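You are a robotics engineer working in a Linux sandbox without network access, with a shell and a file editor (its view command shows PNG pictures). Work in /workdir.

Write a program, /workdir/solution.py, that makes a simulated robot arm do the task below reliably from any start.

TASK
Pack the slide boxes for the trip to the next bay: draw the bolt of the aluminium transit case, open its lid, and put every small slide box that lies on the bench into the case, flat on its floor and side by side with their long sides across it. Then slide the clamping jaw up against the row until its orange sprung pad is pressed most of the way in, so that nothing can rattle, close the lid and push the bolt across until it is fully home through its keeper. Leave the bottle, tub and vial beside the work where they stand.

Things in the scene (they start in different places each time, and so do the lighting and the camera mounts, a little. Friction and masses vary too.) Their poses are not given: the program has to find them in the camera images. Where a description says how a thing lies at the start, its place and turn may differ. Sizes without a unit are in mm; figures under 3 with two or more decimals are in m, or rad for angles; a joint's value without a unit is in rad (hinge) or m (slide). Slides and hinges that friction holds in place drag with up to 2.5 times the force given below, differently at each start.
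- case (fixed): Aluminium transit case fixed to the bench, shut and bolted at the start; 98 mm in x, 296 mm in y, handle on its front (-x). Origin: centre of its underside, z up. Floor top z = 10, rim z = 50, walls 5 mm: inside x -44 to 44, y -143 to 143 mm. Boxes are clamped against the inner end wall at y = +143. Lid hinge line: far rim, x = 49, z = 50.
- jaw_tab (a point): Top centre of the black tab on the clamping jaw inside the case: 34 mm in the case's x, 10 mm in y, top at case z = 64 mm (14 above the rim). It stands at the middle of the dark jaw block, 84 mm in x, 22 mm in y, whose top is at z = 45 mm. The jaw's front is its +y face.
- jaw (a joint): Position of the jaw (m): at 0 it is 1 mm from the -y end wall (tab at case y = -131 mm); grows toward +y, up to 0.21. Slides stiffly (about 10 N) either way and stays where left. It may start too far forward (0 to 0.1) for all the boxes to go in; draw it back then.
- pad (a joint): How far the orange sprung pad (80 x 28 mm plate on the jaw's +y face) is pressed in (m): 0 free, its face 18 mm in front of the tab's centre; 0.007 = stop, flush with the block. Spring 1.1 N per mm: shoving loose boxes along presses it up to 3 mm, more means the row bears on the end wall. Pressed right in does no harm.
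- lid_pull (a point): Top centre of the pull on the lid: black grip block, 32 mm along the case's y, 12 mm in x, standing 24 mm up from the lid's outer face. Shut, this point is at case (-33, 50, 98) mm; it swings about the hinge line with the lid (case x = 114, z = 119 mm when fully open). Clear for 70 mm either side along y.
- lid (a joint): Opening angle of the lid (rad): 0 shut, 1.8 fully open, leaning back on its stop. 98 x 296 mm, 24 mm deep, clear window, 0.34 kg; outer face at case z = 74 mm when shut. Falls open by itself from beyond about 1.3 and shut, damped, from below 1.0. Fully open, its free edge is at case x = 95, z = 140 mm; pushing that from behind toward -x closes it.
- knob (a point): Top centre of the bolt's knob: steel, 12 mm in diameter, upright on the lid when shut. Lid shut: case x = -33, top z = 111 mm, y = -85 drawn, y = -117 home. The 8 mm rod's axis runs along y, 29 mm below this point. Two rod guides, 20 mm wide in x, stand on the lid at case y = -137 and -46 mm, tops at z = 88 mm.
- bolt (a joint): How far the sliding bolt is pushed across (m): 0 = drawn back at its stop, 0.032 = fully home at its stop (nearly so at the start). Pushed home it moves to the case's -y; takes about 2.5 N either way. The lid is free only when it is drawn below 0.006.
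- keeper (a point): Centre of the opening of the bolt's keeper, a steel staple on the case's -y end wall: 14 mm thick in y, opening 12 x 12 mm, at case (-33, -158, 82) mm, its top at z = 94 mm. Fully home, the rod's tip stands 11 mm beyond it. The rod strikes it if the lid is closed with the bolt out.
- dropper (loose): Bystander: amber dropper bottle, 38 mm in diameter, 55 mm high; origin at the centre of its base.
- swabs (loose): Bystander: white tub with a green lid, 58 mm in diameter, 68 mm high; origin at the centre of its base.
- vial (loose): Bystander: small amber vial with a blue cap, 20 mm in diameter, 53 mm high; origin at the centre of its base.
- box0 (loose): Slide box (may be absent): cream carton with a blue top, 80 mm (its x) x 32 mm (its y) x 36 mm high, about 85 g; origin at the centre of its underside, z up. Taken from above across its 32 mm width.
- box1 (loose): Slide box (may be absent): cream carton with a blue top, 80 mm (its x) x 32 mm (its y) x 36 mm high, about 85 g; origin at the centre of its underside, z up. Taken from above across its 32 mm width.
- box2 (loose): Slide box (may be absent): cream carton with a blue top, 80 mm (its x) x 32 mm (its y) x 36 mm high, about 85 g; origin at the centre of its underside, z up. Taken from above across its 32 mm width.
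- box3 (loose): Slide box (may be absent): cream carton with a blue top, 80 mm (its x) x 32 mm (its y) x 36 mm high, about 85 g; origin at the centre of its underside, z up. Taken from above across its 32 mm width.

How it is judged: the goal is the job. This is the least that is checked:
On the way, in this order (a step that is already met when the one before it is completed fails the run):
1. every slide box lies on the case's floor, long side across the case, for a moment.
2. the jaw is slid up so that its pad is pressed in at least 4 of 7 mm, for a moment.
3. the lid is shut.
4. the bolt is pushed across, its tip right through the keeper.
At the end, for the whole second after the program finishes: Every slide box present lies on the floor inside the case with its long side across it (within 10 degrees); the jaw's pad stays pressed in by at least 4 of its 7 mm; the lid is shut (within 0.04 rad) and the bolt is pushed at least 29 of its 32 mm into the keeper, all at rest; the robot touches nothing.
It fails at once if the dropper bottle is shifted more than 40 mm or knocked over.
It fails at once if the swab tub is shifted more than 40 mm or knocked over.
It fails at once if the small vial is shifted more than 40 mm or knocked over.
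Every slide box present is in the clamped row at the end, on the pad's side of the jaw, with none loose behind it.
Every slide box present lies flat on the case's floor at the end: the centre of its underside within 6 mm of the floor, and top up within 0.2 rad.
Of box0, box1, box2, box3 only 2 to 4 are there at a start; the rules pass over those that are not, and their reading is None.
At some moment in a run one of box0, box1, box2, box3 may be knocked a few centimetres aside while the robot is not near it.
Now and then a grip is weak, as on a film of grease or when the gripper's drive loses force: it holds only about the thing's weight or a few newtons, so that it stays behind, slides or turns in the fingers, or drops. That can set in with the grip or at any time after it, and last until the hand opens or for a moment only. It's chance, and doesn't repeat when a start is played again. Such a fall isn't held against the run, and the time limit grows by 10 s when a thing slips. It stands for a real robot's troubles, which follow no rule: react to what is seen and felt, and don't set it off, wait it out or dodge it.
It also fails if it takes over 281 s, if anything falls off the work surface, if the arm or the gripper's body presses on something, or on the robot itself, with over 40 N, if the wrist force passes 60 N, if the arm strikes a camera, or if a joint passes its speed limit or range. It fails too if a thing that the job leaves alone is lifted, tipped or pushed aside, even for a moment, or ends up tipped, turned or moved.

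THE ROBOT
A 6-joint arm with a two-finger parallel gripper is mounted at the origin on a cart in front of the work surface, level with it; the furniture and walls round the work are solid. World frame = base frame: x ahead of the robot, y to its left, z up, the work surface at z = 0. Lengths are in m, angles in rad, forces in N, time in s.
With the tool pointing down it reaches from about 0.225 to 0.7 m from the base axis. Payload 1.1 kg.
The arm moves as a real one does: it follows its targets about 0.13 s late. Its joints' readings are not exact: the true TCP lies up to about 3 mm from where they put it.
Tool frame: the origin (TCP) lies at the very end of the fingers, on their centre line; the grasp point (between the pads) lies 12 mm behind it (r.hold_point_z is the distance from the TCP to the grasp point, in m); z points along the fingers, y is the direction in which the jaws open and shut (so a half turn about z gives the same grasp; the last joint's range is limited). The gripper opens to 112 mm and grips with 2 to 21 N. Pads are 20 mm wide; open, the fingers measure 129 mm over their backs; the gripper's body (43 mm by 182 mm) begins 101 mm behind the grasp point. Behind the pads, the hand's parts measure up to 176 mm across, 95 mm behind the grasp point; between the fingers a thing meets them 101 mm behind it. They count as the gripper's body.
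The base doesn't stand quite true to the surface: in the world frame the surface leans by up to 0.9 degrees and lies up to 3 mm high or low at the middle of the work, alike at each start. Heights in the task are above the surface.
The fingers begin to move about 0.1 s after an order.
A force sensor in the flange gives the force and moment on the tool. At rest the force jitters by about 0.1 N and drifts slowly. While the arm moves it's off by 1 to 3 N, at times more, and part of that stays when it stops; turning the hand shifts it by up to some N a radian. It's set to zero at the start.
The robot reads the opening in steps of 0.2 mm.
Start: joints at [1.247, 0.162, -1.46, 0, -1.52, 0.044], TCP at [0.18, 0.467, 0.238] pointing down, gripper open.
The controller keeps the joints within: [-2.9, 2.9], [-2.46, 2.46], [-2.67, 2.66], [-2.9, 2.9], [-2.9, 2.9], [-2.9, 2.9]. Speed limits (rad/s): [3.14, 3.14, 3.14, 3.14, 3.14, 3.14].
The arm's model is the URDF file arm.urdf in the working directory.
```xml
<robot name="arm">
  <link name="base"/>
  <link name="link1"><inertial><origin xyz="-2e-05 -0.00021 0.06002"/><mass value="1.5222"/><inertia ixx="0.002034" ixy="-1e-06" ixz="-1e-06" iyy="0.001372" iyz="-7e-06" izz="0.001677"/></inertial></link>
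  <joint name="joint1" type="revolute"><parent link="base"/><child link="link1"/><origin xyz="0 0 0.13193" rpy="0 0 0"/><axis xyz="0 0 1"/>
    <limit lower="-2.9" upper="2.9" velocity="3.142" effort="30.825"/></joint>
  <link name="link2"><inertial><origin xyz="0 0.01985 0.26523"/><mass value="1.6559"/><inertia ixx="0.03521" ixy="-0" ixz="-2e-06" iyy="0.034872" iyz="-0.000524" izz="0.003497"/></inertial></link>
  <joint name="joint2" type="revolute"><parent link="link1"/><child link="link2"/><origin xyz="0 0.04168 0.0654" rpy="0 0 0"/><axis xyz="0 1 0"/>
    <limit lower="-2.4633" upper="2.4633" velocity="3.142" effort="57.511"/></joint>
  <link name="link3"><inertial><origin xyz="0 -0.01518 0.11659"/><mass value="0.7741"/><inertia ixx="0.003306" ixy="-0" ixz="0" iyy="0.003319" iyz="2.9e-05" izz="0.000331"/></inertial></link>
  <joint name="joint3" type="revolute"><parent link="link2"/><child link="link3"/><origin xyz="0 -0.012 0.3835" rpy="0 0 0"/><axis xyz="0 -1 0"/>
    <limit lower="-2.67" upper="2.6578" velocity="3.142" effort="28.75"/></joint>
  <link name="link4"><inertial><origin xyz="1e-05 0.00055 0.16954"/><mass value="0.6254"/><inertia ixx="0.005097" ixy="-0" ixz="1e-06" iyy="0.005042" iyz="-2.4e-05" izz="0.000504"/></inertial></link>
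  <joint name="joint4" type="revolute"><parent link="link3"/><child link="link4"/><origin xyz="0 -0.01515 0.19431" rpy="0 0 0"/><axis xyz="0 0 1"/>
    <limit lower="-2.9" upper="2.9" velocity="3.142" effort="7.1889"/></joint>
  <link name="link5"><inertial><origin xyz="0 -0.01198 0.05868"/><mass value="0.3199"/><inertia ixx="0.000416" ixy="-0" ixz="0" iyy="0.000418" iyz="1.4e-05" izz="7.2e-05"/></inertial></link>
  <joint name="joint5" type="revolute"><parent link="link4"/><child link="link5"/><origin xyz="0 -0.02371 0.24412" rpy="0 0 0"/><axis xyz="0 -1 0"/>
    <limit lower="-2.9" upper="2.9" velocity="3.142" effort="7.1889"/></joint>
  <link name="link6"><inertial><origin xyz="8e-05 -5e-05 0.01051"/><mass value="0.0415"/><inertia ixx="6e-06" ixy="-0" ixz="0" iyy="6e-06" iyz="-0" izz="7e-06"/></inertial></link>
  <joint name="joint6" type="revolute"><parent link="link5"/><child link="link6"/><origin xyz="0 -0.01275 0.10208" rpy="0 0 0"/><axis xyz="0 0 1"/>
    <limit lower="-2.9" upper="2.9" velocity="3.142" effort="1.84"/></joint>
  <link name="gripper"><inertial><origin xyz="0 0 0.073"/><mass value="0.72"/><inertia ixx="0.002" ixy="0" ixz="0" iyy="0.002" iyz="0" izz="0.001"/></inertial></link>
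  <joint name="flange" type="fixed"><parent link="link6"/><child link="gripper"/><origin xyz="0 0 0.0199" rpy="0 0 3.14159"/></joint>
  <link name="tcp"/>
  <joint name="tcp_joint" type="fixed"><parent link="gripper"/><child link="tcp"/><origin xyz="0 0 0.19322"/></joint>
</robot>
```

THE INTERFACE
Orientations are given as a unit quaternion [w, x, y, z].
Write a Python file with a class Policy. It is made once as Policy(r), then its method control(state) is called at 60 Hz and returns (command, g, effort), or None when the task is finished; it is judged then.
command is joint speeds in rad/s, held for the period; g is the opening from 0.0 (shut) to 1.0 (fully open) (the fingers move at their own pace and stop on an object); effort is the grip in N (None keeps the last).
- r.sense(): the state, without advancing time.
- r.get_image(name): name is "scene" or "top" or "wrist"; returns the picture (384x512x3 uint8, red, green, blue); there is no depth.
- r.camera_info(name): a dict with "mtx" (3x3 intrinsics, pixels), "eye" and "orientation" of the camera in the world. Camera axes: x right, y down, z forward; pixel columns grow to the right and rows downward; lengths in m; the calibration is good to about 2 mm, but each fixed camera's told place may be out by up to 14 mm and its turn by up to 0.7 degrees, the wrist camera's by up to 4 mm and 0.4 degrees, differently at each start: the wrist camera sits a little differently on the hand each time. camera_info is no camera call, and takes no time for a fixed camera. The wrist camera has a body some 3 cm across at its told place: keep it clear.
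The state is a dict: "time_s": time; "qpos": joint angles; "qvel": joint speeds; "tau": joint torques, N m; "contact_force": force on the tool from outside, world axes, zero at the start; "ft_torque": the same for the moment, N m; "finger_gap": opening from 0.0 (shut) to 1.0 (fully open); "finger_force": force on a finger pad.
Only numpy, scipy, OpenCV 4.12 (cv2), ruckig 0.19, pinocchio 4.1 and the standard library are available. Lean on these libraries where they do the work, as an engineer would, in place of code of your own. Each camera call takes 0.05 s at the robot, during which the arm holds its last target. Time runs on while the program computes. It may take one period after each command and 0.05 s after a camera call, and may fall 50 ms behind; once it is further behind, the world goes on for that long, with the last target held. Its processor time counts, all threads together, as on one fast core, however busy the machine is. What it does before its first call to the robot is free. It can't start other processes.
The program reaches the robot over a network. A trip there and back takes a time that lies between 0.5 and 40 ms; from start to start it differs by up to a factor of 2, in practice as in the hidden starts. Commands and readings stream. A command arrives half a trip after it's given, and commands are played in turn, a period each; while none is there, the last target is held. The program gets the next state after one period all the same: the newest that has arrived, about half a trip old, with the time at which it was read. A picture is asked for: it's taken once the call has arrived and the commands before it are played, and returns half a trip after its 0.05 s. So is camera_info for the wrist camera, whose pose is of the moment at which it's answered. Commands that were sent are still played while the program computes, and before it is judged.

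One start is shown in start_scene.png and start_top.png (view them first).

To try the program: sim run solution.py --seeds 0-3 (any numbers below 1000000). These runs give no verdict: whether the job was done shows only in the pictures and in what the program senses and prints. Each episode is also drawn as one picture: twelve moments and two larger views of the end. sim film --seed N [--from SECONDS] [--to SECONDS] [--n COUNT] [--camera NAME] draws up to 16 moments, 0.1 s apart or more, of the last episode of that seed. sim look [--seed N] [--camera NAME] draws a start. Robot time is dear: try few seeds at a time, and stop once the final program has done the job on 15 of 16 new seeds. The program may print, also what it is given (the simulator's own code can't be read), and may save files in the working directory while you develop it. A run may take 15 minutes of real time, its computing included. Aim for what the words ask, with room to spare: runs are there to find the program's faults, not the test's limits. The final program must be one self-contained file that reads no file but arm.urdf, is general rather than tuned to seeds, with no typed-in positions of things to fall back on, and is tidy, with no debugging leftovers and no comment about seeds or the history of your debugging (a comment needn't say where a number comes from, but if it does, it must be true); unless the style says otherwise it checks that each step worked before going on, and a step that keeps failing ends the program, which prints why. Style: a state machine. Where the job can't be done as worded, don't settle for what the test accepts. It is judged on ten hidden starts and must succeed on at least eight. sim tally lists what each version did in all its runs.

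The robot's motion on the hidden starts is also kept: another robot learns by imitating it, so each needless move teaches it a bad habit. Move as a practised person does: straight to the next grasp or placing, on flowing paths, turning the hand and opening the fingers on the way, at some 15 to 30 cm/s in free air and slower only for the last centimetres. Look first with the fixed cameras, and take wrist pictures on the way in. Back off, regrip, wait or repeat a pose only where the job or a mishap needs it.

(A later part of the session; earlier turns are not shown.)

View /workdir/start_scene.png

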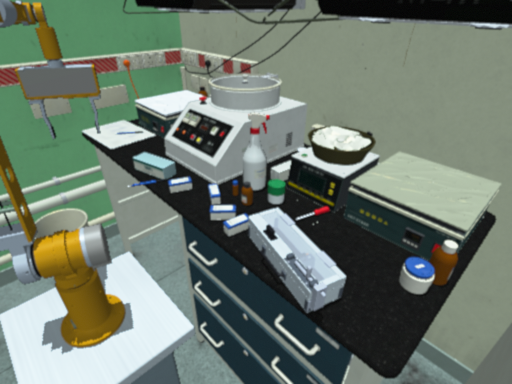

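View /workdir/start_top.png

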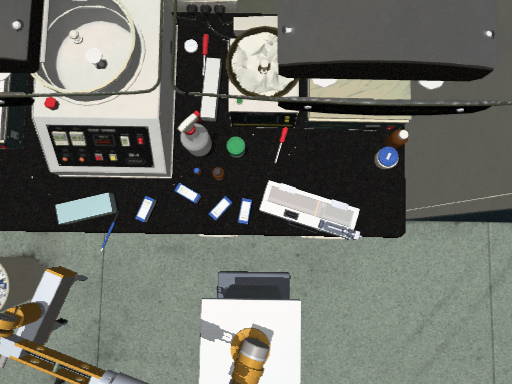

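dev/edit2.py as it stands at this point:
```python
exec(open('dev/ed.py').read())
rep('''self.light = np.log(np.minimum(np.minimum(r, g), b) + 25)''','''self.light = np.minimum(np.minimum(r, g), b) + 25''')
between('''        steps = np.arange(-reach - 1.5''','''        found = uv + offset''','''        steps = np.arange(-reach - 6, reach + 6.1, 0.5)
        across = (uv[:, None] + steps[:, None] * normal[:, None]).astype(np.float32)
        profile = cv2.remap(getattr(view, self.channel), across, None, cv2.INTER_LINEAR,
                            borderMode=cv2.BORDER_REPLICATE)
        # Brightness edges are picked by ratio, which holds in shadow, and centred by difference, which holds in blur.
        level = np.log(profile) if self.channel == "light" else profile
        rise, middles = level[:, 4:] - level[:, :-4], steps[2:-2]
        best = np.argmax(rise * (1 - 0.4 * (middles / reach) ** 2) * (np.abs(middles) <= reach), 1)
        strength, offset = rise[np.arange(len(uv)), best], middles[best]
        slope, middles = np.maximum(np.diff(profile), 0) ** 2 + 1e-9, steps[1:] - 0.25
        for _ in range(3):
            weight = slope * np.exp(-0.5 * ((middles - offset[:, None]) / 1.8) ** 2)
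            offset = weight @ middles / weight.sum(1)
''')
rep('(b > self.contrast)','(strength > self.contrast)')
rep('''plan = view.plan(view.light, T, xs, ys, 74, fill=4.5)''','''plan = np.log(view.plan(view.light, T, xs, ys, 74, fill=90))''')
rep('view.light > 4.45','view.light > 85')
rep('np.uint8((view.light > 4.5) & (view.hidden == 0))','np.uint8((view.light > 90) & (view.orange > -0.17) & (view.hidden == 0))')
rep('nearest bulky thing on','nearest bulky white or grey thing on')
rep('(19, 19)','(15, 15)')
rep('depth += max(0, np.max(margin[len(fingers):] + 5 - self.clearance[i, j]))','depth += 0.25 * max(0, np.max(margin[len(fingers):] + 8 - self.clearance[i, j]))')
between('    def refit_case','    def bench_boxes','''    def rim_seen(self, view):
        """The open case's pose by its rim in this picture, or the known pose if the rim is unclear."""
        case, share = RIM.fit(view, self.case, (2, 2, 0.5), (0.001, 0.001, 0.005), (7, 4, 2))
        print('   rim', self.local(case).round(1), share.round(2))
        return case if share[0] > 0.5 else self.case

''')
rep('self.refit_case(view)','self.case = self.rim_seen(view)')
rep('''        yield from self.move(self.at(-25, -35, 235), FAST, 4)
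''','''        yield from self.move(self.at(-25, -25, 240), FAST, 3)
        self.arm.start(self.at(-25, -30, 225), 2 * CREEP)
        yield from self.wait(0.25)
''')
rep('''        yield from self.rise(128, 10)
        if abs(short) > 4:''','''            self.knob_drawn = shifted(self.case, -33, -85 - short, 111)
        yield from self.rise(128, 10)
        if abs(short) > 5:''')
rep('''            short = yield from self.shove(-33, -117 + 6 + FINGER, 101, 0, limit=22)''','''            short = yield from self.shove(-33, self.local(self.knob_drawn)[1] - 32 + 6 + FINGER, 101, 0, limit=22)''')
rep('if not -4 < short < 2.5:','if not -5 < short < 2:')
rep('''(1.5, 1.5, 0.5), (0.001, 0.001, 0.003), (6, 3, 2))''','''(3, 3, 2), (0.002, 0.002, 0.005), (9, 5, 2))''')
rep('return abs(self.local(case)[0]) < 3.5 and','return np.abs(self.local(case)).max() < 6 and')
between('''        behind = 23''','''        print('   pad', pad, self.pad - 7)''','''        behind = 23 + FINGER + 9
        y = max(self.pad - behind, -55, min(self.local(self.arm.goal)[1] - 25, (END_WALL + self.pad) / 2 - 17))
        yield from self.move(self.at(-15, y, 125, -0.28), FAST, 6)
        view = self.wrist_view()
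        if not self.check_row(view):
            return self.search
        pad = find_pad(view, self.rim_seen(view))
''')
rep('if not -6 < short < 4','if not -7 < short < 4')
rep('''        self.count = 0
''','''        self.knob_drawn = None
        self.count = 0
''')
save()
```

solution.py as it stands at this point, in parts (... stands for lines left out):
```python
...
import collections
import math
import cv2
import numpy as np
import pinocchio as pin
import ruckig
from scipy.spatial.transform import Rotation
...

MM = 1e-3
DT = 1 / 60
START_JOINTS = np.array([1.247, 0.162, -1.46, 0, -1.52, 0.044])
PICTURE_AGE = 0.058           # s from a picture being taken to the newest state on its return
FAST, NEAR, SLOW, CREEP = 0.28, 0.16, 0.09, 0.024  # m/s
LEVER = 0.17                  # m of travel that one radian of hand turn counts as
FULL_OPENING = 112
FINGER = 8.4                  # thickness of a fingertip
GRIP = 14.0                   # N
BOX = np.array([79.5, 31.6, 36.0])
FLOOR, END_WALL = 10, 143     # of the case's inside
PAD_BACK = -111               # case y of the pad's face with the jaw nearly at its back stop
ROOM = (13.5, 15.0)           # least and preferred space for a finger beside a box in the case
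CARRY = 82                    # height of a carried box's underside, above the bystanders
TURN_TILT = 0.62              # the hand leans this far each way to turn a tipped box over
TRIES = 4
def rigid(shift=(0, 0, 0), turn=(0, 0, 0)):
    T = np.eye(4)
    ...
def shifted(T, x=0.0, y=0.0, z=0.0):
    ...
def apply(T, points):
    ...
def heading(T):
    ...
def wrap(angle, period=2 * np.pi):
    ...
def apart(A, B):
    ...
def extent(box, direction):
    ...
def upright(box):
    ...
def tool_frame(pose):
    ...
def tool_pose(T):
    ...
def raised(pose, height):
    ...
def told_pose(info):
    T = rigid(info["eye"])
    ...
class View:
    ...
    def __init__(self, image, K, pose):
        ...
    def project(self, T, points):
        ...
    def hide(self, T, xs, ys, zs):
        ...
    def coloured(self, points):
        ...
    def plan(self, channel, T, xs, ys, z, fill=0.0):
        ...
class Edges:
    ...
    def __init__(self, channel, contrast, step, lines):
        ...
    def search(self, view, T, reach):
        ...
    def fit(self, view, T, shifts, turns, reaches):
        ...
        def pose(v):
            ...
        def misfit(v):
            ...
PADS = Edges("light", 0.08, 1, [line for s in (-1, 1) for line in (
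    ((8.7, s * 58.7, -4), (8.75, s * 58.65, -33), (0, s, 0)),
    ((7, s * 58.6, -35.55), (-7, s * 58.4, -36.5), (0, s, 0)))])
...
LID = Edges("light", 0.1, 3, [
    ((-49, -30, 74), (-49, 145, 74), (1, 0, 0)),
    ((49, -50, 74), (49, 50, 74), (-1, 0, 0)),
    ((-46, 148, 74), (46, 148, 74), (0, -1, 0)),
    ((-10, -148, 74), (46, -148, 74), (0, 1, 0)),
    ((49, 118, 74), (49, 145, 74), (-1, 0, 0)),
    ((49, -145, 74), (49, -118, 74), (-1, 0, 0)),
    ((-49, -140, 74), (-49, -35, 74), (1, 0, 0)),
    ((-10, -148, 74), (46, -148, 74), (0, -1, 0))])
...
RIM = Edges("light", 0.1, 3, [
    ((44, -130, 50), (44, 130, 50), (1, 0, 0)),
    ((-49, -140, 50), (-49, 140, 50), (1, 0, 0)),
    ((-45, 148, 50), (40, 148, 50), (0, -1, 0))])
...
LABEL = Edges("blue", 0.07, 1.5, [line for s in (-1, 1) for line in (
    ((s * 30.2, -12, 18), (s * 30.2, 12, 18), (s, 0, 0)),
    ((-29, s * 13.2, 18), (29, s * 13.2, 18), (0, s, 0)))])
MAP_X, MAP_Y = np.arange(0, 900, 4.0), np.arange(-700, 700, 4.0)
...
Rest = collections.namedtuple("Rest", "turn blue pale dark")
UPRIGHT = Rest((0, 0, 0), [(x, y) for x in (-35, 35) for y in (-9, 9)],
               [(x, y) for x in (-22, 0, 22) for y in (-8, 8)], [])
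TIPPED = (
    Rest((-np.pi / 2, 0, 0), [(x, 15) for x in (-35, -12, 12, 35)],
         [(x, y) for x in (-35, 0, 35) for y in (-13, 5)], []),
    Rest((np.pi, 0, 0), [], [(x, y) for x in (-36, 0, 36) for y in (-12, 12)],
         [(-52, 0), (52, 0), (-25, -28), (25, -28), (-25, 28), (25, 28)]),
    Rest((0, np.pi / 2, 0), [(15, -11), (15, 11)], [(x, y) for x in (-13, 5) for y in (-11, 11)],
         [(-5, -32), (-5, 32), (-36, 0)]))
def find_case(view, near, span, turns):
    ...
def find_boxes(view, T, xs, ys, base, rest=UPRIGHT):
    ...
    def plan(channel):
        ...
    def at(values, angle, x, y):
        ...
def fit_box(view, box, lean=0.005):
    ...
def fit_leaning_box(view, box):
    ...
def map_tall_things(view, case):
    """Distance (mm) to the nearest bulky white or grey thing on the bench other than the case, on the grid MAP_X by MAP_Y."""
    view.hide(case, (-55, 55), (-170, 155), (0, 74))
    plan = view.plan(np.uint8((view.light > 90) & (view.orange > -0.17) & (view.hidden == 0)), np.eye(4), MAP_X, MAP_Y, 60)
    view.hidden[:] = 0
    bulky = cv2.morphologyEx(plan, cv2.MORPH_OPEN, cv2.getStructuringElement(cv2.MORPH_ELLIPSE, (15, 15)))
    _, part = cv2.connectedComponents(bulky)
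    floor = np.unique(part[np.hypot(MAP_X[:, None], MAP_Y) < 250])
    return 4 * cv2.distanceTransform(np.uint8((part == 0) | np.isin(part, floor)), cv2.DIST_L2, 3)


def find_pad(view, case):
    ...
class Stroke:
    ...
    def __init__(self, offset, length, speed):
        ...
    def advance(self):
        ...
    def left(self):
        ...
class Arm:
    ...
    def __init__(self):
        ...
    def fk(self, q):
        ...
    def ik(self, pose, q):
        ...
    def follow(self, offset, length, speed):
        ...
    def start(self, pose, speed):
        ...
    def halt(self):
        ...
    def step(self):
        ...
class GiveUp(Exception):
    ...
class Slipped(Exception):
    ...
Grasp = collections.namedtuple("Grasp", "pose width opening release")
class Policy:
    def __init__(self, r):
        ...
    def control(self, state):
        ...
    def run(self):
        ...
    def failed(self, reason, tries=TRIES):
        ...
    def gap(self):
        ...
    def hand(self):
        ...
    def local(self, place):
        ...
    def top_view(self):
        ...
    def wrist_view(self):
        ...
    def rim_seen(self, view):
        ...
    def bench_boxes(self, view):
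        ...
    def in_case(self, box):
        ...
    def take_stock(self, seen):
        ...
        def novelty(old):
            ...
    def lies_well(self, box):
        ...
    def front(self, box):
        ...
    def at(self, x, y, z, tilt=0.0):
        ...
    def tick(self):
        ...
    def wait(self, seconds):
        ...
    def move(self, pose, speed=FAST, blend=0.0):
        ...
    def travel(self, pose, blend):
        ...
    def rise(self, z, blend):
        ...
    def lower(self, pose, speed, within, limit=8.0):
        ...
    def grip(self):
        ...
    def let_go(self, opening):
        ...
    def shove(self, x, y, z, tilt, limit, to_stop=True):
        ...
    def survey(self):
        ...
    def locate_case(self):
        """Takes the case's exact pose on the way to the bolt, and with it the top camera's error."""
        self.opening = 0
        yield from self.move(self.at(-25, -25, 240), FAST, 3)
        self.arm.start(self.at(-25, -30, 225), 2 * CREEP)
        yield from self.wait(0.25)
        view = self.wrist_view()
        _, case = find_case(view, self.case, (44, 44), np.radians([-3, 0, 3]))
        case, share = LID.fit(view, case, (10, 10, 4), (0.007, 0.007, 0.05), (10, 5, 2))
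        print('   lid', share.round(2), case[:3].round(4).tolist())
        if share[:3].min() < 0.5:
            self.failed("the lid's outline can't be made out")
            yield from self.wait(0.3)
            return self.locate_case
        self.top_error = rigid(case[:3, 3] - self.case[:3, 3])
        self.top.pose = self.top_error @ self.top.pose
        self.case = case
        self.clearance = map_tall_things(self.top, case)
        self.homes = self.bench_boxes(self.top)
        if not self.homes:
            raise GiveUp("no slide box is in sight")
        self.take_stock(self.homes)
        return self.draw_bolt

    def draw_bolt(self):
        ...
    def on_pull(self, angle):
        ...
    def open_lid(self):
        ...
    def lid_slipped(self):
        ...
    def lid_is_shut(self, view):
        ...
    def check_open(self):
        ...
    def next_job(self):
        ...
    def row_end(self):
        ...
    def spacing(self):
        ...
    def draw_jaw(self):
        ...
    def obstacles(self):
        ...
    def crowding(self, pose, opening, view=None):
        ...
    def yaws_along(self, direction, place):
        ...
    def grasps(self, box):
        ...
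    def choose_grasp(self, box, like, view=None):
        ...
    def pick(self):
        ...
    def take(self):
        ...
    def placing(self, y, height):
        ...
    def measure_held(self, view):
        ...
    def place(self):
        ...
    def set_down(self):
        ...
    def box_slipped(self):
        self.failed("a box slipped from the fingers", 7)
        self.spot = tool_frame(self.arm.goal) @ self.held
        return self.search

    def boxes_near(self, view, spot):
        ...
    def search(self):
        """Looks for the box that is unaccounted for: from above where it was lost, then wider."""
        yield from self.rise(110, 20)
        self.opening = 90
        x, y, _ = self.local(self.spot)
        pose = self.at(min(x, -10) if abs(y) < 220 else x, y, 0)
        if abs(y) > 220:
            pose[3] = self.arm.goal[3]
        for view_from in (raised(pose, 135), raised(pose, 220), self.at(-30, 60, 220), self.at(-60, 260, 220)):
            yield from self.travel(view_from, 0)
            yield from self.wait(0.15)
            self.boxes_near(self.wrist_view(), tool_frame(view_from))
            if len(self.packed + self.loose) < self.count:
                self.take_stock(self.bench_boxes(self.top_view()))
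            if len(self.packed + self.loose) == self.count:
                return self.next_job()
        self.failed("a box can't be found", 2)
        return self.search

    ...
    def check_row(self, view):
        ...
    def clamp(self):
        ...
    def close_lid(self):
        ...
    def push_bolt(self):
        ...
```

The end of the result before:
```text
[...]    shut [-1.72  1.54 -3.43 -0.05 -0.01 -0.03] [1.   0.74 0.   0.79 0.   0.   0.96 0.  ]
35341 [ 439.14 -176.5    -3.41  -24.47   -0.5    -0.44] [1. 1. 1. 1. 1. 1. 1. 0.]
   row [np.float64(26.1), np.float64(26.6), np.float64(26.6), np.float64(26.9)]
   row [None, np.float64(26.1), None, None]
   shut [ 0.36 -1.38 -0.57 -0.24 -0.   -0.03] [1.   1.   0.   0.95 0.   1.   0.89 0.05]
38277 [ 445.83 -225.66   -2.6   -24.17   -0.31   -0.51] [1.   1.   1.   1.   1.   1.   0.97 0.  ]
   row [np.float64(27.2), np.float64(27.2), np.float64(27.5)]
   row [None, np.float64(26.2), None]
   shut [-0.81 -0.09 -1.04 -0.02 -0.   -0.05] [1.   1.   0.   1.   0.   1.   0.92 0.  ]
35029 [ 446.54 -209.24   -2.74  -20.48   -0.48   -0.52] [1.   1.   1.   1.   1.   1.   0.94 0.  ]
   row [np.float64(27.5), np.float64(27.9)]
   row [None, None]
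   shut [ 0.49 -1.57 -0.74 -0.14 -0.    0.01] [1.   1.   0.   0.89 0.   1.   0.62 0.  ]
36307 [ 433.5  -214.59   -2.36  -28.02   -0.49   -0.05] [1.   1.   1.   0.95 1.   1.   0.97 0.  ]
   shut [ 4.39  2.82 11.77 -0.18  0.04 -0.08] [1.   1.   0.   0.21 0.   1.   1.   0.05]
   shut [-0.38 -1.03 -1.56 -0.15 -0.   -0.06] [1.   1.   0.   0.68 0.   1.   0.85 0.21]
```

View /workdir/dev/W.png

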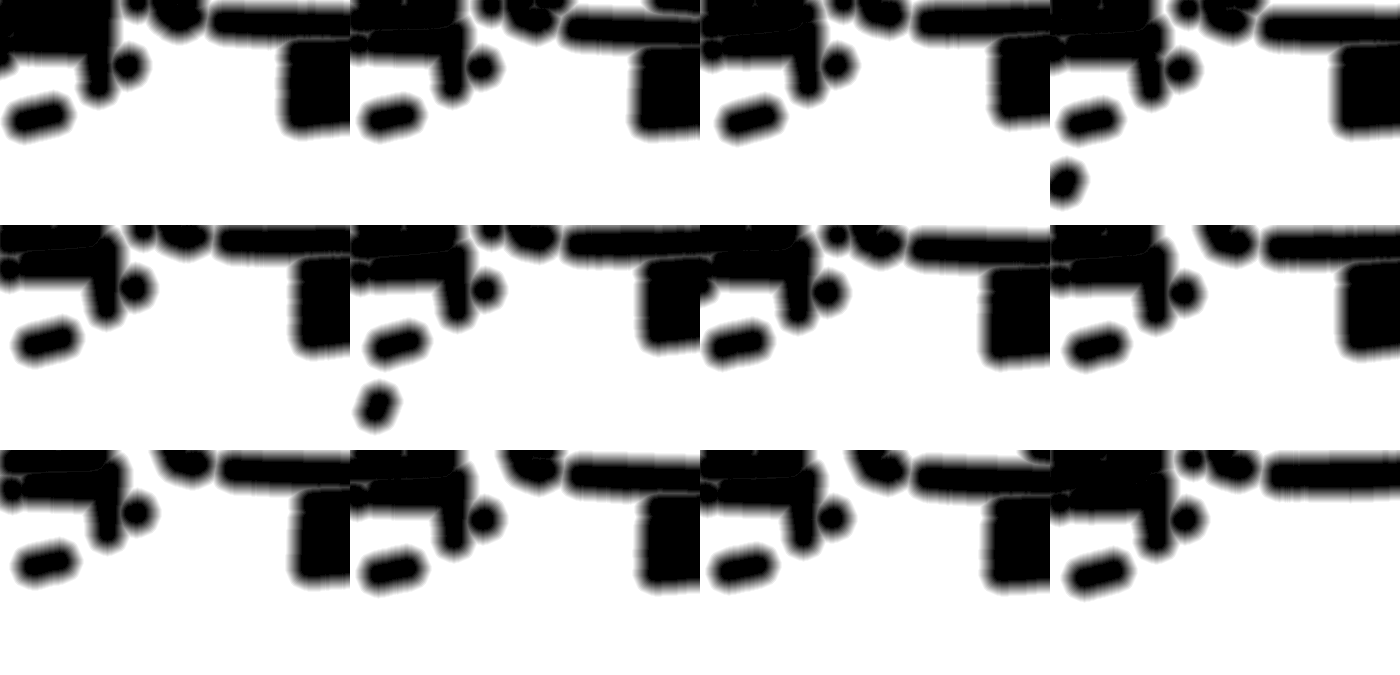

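```bash
cd /workdir; cat > dev/edit3.py <<'E'
exec(open('dev/ed.py').read())
rep(' & (view.orange > -0.17)','')
rep('nearest bulky white or grey thing on','nearest bulky thing on')
rep('(15, 15)','(17, 17)')
rep('(0.007, 0.007, 0.05)','(0.004, 0.004, 0.05)')
save()
E
python3 dev/edit3.py
cat > dev/drop.py <<'E'
exec(open('/workdir/dev/logged.py').read())
Logged=Policy
PLAN=eval(open('/workdir/dev/plan.txt').read())
class Policy(Logged):
    until=0;done=()
    def control(s,st):
        o=super().control(st)
        if o is None:return o
        k=len(s.packed)
        if s.name=='place' and s.holding and k in PLAN and k not in s.done and s.local(s.hand)[1]<PLAN[k]:
            s.done+=(k,);s.until=st['time_s']+.15;print('INJECT drop',s.local(s.hand).round())
        if st['time_s']<s.until:return o[0],.4,o[2]
        return o
E
echo "{0:185,1:135,2:290,3:110}" > dev/plan.txt; sim run dev/drop.py --seeds 132,2 2>&1 | cut -c1-230 | grep -v -E '^ +(rim|row|held|pad|box |shove)' | sed 's/np.float64//g; s/array//g'
```

```text
seed 132: ran (14.28 s)
  peaks (forces smoothed over 0.04 s; joint_speed as a share of its limit): {'wrist_N': 16.35, 'joint_speed': 0.28}
  printed:
       0.0 s  survey
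       0.0 s  locate_case
       lid [1. 1. 1. 1. 1. 1. 1. 0.] [[0.9589, 0.2836, -0.001, 0.4313], [-0.2836, 0.9589, 0.0019, -0.1794], [0.0015, -0.0015, 1.0, -0.0027]]
       3.1 s  draw_bolt
       5.7 s  open_lid
       8.9 s  check_open
       9.2 s  pick
       grasp 1.22 [ 0.527  0.027  0.009  0.131 -0.4  ] ((31.6), (44.6), None) 0.0
       grasp 0.04 [ 0.527  0.028  0.01   0.096 -0.4  ] ((31.6), (44.6), None) 0.0
      10.8 s  take
      11.9 s  place
    INJECT drop [  1. 185.  93.]
              a box has turned in the fingers
      13.0 s  box_slipped
              a box slipped from the fingers
    Traceback (most recent call last):
      File "<string>", line 23, in control
      File "<string>", line 426, in control
      File "<string>", line 437, in run
    TypeError: 'method' object is not iterable
    
    tag 37066
seed 2: ran (14.27 s)
  peaks (forces smoothed over 0.04 s; joint_speed as a share of its limit): {'wrist_N': 16.41, 'joint_speed': 0.46}
  printed:
       0.0 s  survey
       0.0 s  locate_case
       lid [1.   1.   1.   1.   1.   1.   0.97 0.  ] [[0.8824, 0.4704, -0.0013, 0.4329], [-0.4704, 0.8824, 0.0034, -0.2154], [0.0027, -0.0024, 1.0, -0.0029]]
       3.2 s  draw_bolt
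       5.8 s  open_lid
       9.1 s  check_open
       9.3 s  pick
       grasp 1.41 [0.452 0.009 0.008 0.916 0.   ] ((31.6), (44.6), None) 0.0
       grasp 0.03 [ 0.451  0.011  0.01   0.943 -0.001] ((31.6), (44.6), None) 0.0
      10.8 s  take
      12.0 s  place
    INJECT drop [-70. 183.  92.]
      13.0 s  box_slipped
              a box slipped from the fingers
    Traceback (most recent call last):
      File "<string>", line 23, in control
      File "<string>", line 426, in control
      File "<string>", line 437, in run
    TypeError: 'method' object is not iterable
    
    tag 36307
seed 2 drawn, picture: /workdir/pics/film_22_2.png
seed 132 drawn, picture: /workdir/pics/film_22_132.png
2 run
```

```bash
cd /workdir; cat > dev/edit3.py <<'E'
exec(open('dev/ed.py').read())
rep('''        self.spot = tool_frame(self.arm.goal) @ self.held
''','''        self.spot = tool_frame(self.arm.goal) @ self.held
        self.opening = SEARCH_OPENING
        yield from self.rise(110, 20)
''')
rep('''        self.opening = 90
''','''        self.opening = SEARCH_OPENING
''')
rep('''FULL_OPENING = 112
''','''FULL_OPENING, SEARCH_OPENING = 112, 90
''')
save()
E
python3 dev/edit3.py
cat > dev/go.sh <<'E'
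sim run $1 --seeds $2 2>&1 | sed 's/np.float64//g; s/array//g' | cut -c1-250 > dev/out.txt; grep -v -E '^ +(rim|row \(|held|pad|box |shove|lid \[|shut|peaks_)|drawn, pic' dev/out.txt
E
sh dev/go.sh dev/drop.py 132,2
```

```text
seed 132: stopped at 35.23 s: the arm or the gripper's body pressed on something with over 40 N (gripper body/arm wrist3 on spray_bottle_c10) (35.23 s, 0.35 s of it while the program computed)
  peaks (forces smoothed over 0.04 s; joint_speed as a share of its limit): {'wrist_N': 37.9, 'joint_speed': 0.82}
  printed:
       0.0 s  survey
       0.0 s  locate_case
       3.1 s  draw_bolt
       5.7 s  open_lid
       8.9 s  check_open
       9.2 s  pick
       grasp 1.22 [ 0.527  0.027  0.009  0.131 -0.4  ] ((31.6), (44.6), None) 0.0
       grasp 0.04 [ 0.527  0.028  0.01   0.096 -0.4  ] ((31.6), (44.6), None) 0.0
      10.8 s  take
      11.9 s  place
    INJECT drop [  1. 185.  93.]
              a box has turned in the fingers
      13.0 s  box_slipped
              a box slipped from the fingers
      13.1 s  search
       stock [] [(([-173.,  521.,   19.]), ([0., 0., 1.]), 0.52), (([-98., 405.,  19.]), ([0., 0., 1.]), 0.65), (([-86., 290.,  19.]), ([0., 0., 1.]), 1.05), (([-8., 82., 28.]), ([ 0.,  0., -1.]), -0.29)]
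      13.9 s  pick
       grasp 5.0 [ 0.447 -0.099  0.021 -0.288  0.   ] ((31.6), (44.6), 0) 0.0
      14.6 s  take
      15.8 s  set_down
      18.1 s  search
       stock [] [(([-173.,  521.,   19.]), ([0., 0., 1.]), 0.52), (([-98., 405.,  19.]), ([0., 0., 1.]), 0.65), (([-86., 290.,  19.]), ([0., 0., 1.]), 1.05), (([ 43., 226.,  18.]), ([ 0.,  0., -1.]), 0.11)]
      19.1 s  pick
       grasp 3.78 [ 0.536  0.028  0.012  1.676 -0.62 ] ((79.5), (92.5), 0.62) 1.0
      20.7 s  take
              the fingers missed a box
      21.1 s  search
       stock [] [(([-173.,  521.,   19.]), ([0., 0., 1.]), 0.52), (([-98., 405.,  19.]), ([0., 0., 1.]), 0.65), (([-86., 290.,  19.]), ([0., 0., 1.]), 1.05), (([113., 292.,  18.]), ([-0., -0., -1.]), 2.46)]
      22.4 s  pick
       grasp 1.33 [0.431 0.123 0.008 1.047 0.   ] ((31.6), (44.6), None) 0.0
       grasp 0.03 [ 0.429  0.125  0.008  1.078 -0.   ] ((31.6), (44.6), None) 0.0
      23.7 s  take
      24.8 s  place
      27.4 s  pick
       grasp 2.42 [ 0.624  0.07   0.012  0.891 -0.62 ] ((79.5), (92.5), 0.62) 0.0
      28.9 s  take
              the fingers missed a box
      29.3 s  search
       stock [([  0., 112.,  28.])] [(([-173.,  521.,   19.]), ([0., 0., 1.]), 0.52), (([-99., 405.,  19.]), ([0., 0., 1.]), 0.65), (([ 47., 229.,  18.]), ([ 0.,  0., -1.]), 0.24)]
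      30.5 s  pick
       grasp 5.97 [ 0.541  0.03   0.011  1.807 -0.62 ] ((79.5), (92.5), 0.62) 4.4
      31.8 s  take
              the fingers missed a box
      32.2 s  search
       stock [([  0., 112.,  28.])] [(([-173.,  521.,   19.]), ([0., 0., 1.]), 0.52), (([-99., 405.,  19.]), ([0., 0., 1.]), 0.65), (([103., 281.,  18.]), ([-0.,  0., -1.]), 2.07)]
      33.5 s  pick
       grasp 4.28 [0.608 0.06  0.011 0.498 0.62 ] ((79.5), (92.5), -0.62) 3.8
      35.0 s  take
seed 2: stopped at 32.32 s: the arm or the gripper's body pressed on something with over 40 N (gripper body/arm wrist3 on spray_bottle_c10) (32.32 s, 0.62 s of it while the program computed)
  peaks (forces smoothed over 0.04 s; joint_speed as a share of its limit): {'wrist_N': 49.57, 'joint_speed': 0.8}
  printed:
       0.0 s  survey
       0.0 s  locate_case
       3.2 s  draw_bolt
       5.8 s  open_lid
       9.1 s  check_open
       9.3 s  pick
       grasp 1.41 [0.452 0.009 0.008 0.916 0.   ] ((31.6), (44.6), None) 0.0
       grasp 0.03 [ 0.451  0.011  0.01   0.943 -0.001] ((31.6), (44.6), None) 0.0
      10.8 s  take
      12.0 s  place
    INJECT drop [-70. 183.  92.]
      13.0 s  box_slipped
              a box slipped from the fingers
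      13.0 s  search
       stock [] [(([-214.,  449.,   20.]), ([0., 0., 1.]), 1.7), (([-236.,  356.,   19.]), ([0., 0., 1.]), 1.44), (([-135.,  345.,   19.]), ([0., 0., 1.]), 2.75)]
       stock [] [(([-214.,  449.,   20.]), ([0., 0., 1.]), 1.7), (([-236.,  356.,   19.]), ([0., 0., 1.]), 1.44), (([-135.,  345.,   19.]), ([0., 0., 1.]), 2.75)]
       stock [] [(([-214.,  449.,   20.]), ([0., 0., 1.]), 1.7), (([-236.,  356.,   19.]), ([0., 0., 1.]), 1.44), (([-135.,  345.,   19.]), ([0., 0., 1.]), 2.75), (([-38., 192.,  40.]), ([-1.,  0.,  0.]), -1.21)]
      15.5 s  pick
       grasp 3.6 [ 0.489 -0.026  0.033  1.866 -0.62 ] ((31.6), (44.6), 0.62) 0.0
      17.6 s  take
              the fingers missed a box
      18.9 s  search
       stock [] [(([-214.,  449.,   20.]), ([0., 0., 1.]), 1.7), (([-236.,  356.,   19.]), ([0., 0., 1.]), 1.44), (([-135.,  345.,   19.]), ([0., 0., 1.]), 2.75), (([ 14., 298.,  18.]), ([-0.,  0., -1.]), 1.87)]
      21.2 s  pick
       grasp 4.28 [0.583 0.04  0.011 0.296 0.62 ] ((79.5), (92.5), -0.62) 3.8
      22.4 s  take
              the fingers missed a box
      22.8 s  search
       stock [] [(([-214.,  449.,   20.]), ([0., 0., 1.]), 1.7), (([-236.,  356.,   19.]), ([0., 0., 1.]), 1.44), (([-135.,  345.,   19.]), ([0., 0., 1.]), 2.75), (([ 35., 267.,  18.]), ([-0.,  0., -1.]), 0.69)]
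      24.1 s  pick
       grasp 2.61 [ 0.588  0.006  0.011 -0.882  0.62 ] ((79.5), (92.5), -0.62) 1.6
      25.5 s  take
              the fingers missed a box
      26.1 s  search
       stock [] [(([-214.,  449.,   20.]), ([0., 0., 1.]), 1.7), (([-236.,  356.,   19.]), ([0., 0., 1.]), 1.44), (([-135.,  345.,   19.]), ([0., 0., 1.]), 2.75), (([ 11., 299.,  18.]), ([-0.,  0., -1.]), 1.6)]
      27.4 s  pick
       grasp 3.44 [0.581 0.043 0.011 0.034 0.62 ] ((79.5), (92.5), -0.62) 2.8
      28.7 s  take
              the fingers missed a box
      29.0 s  search
       stock [] [(([-214.,  449.,   20.]), ([0., 0., 1.]), 1.7), (([-236.,  356.,   19.]), ([0., 0., 1.]), 1.44), (([-135.,  345.,   19.]), ([0., 0., 1.]), 2.75), (([ -9., 319.,  18.]), ([-0.,  0., -1.]), 1.74)]
      30.2 s  pick
       grasp 4.14 [0.573 0.07  0.011 0.165 0.62 ] ((79.5), (92.5), -0.62) 3.8
      31.3 s  take
              the fingers missed a box
      31.7 s  search
2 run
```

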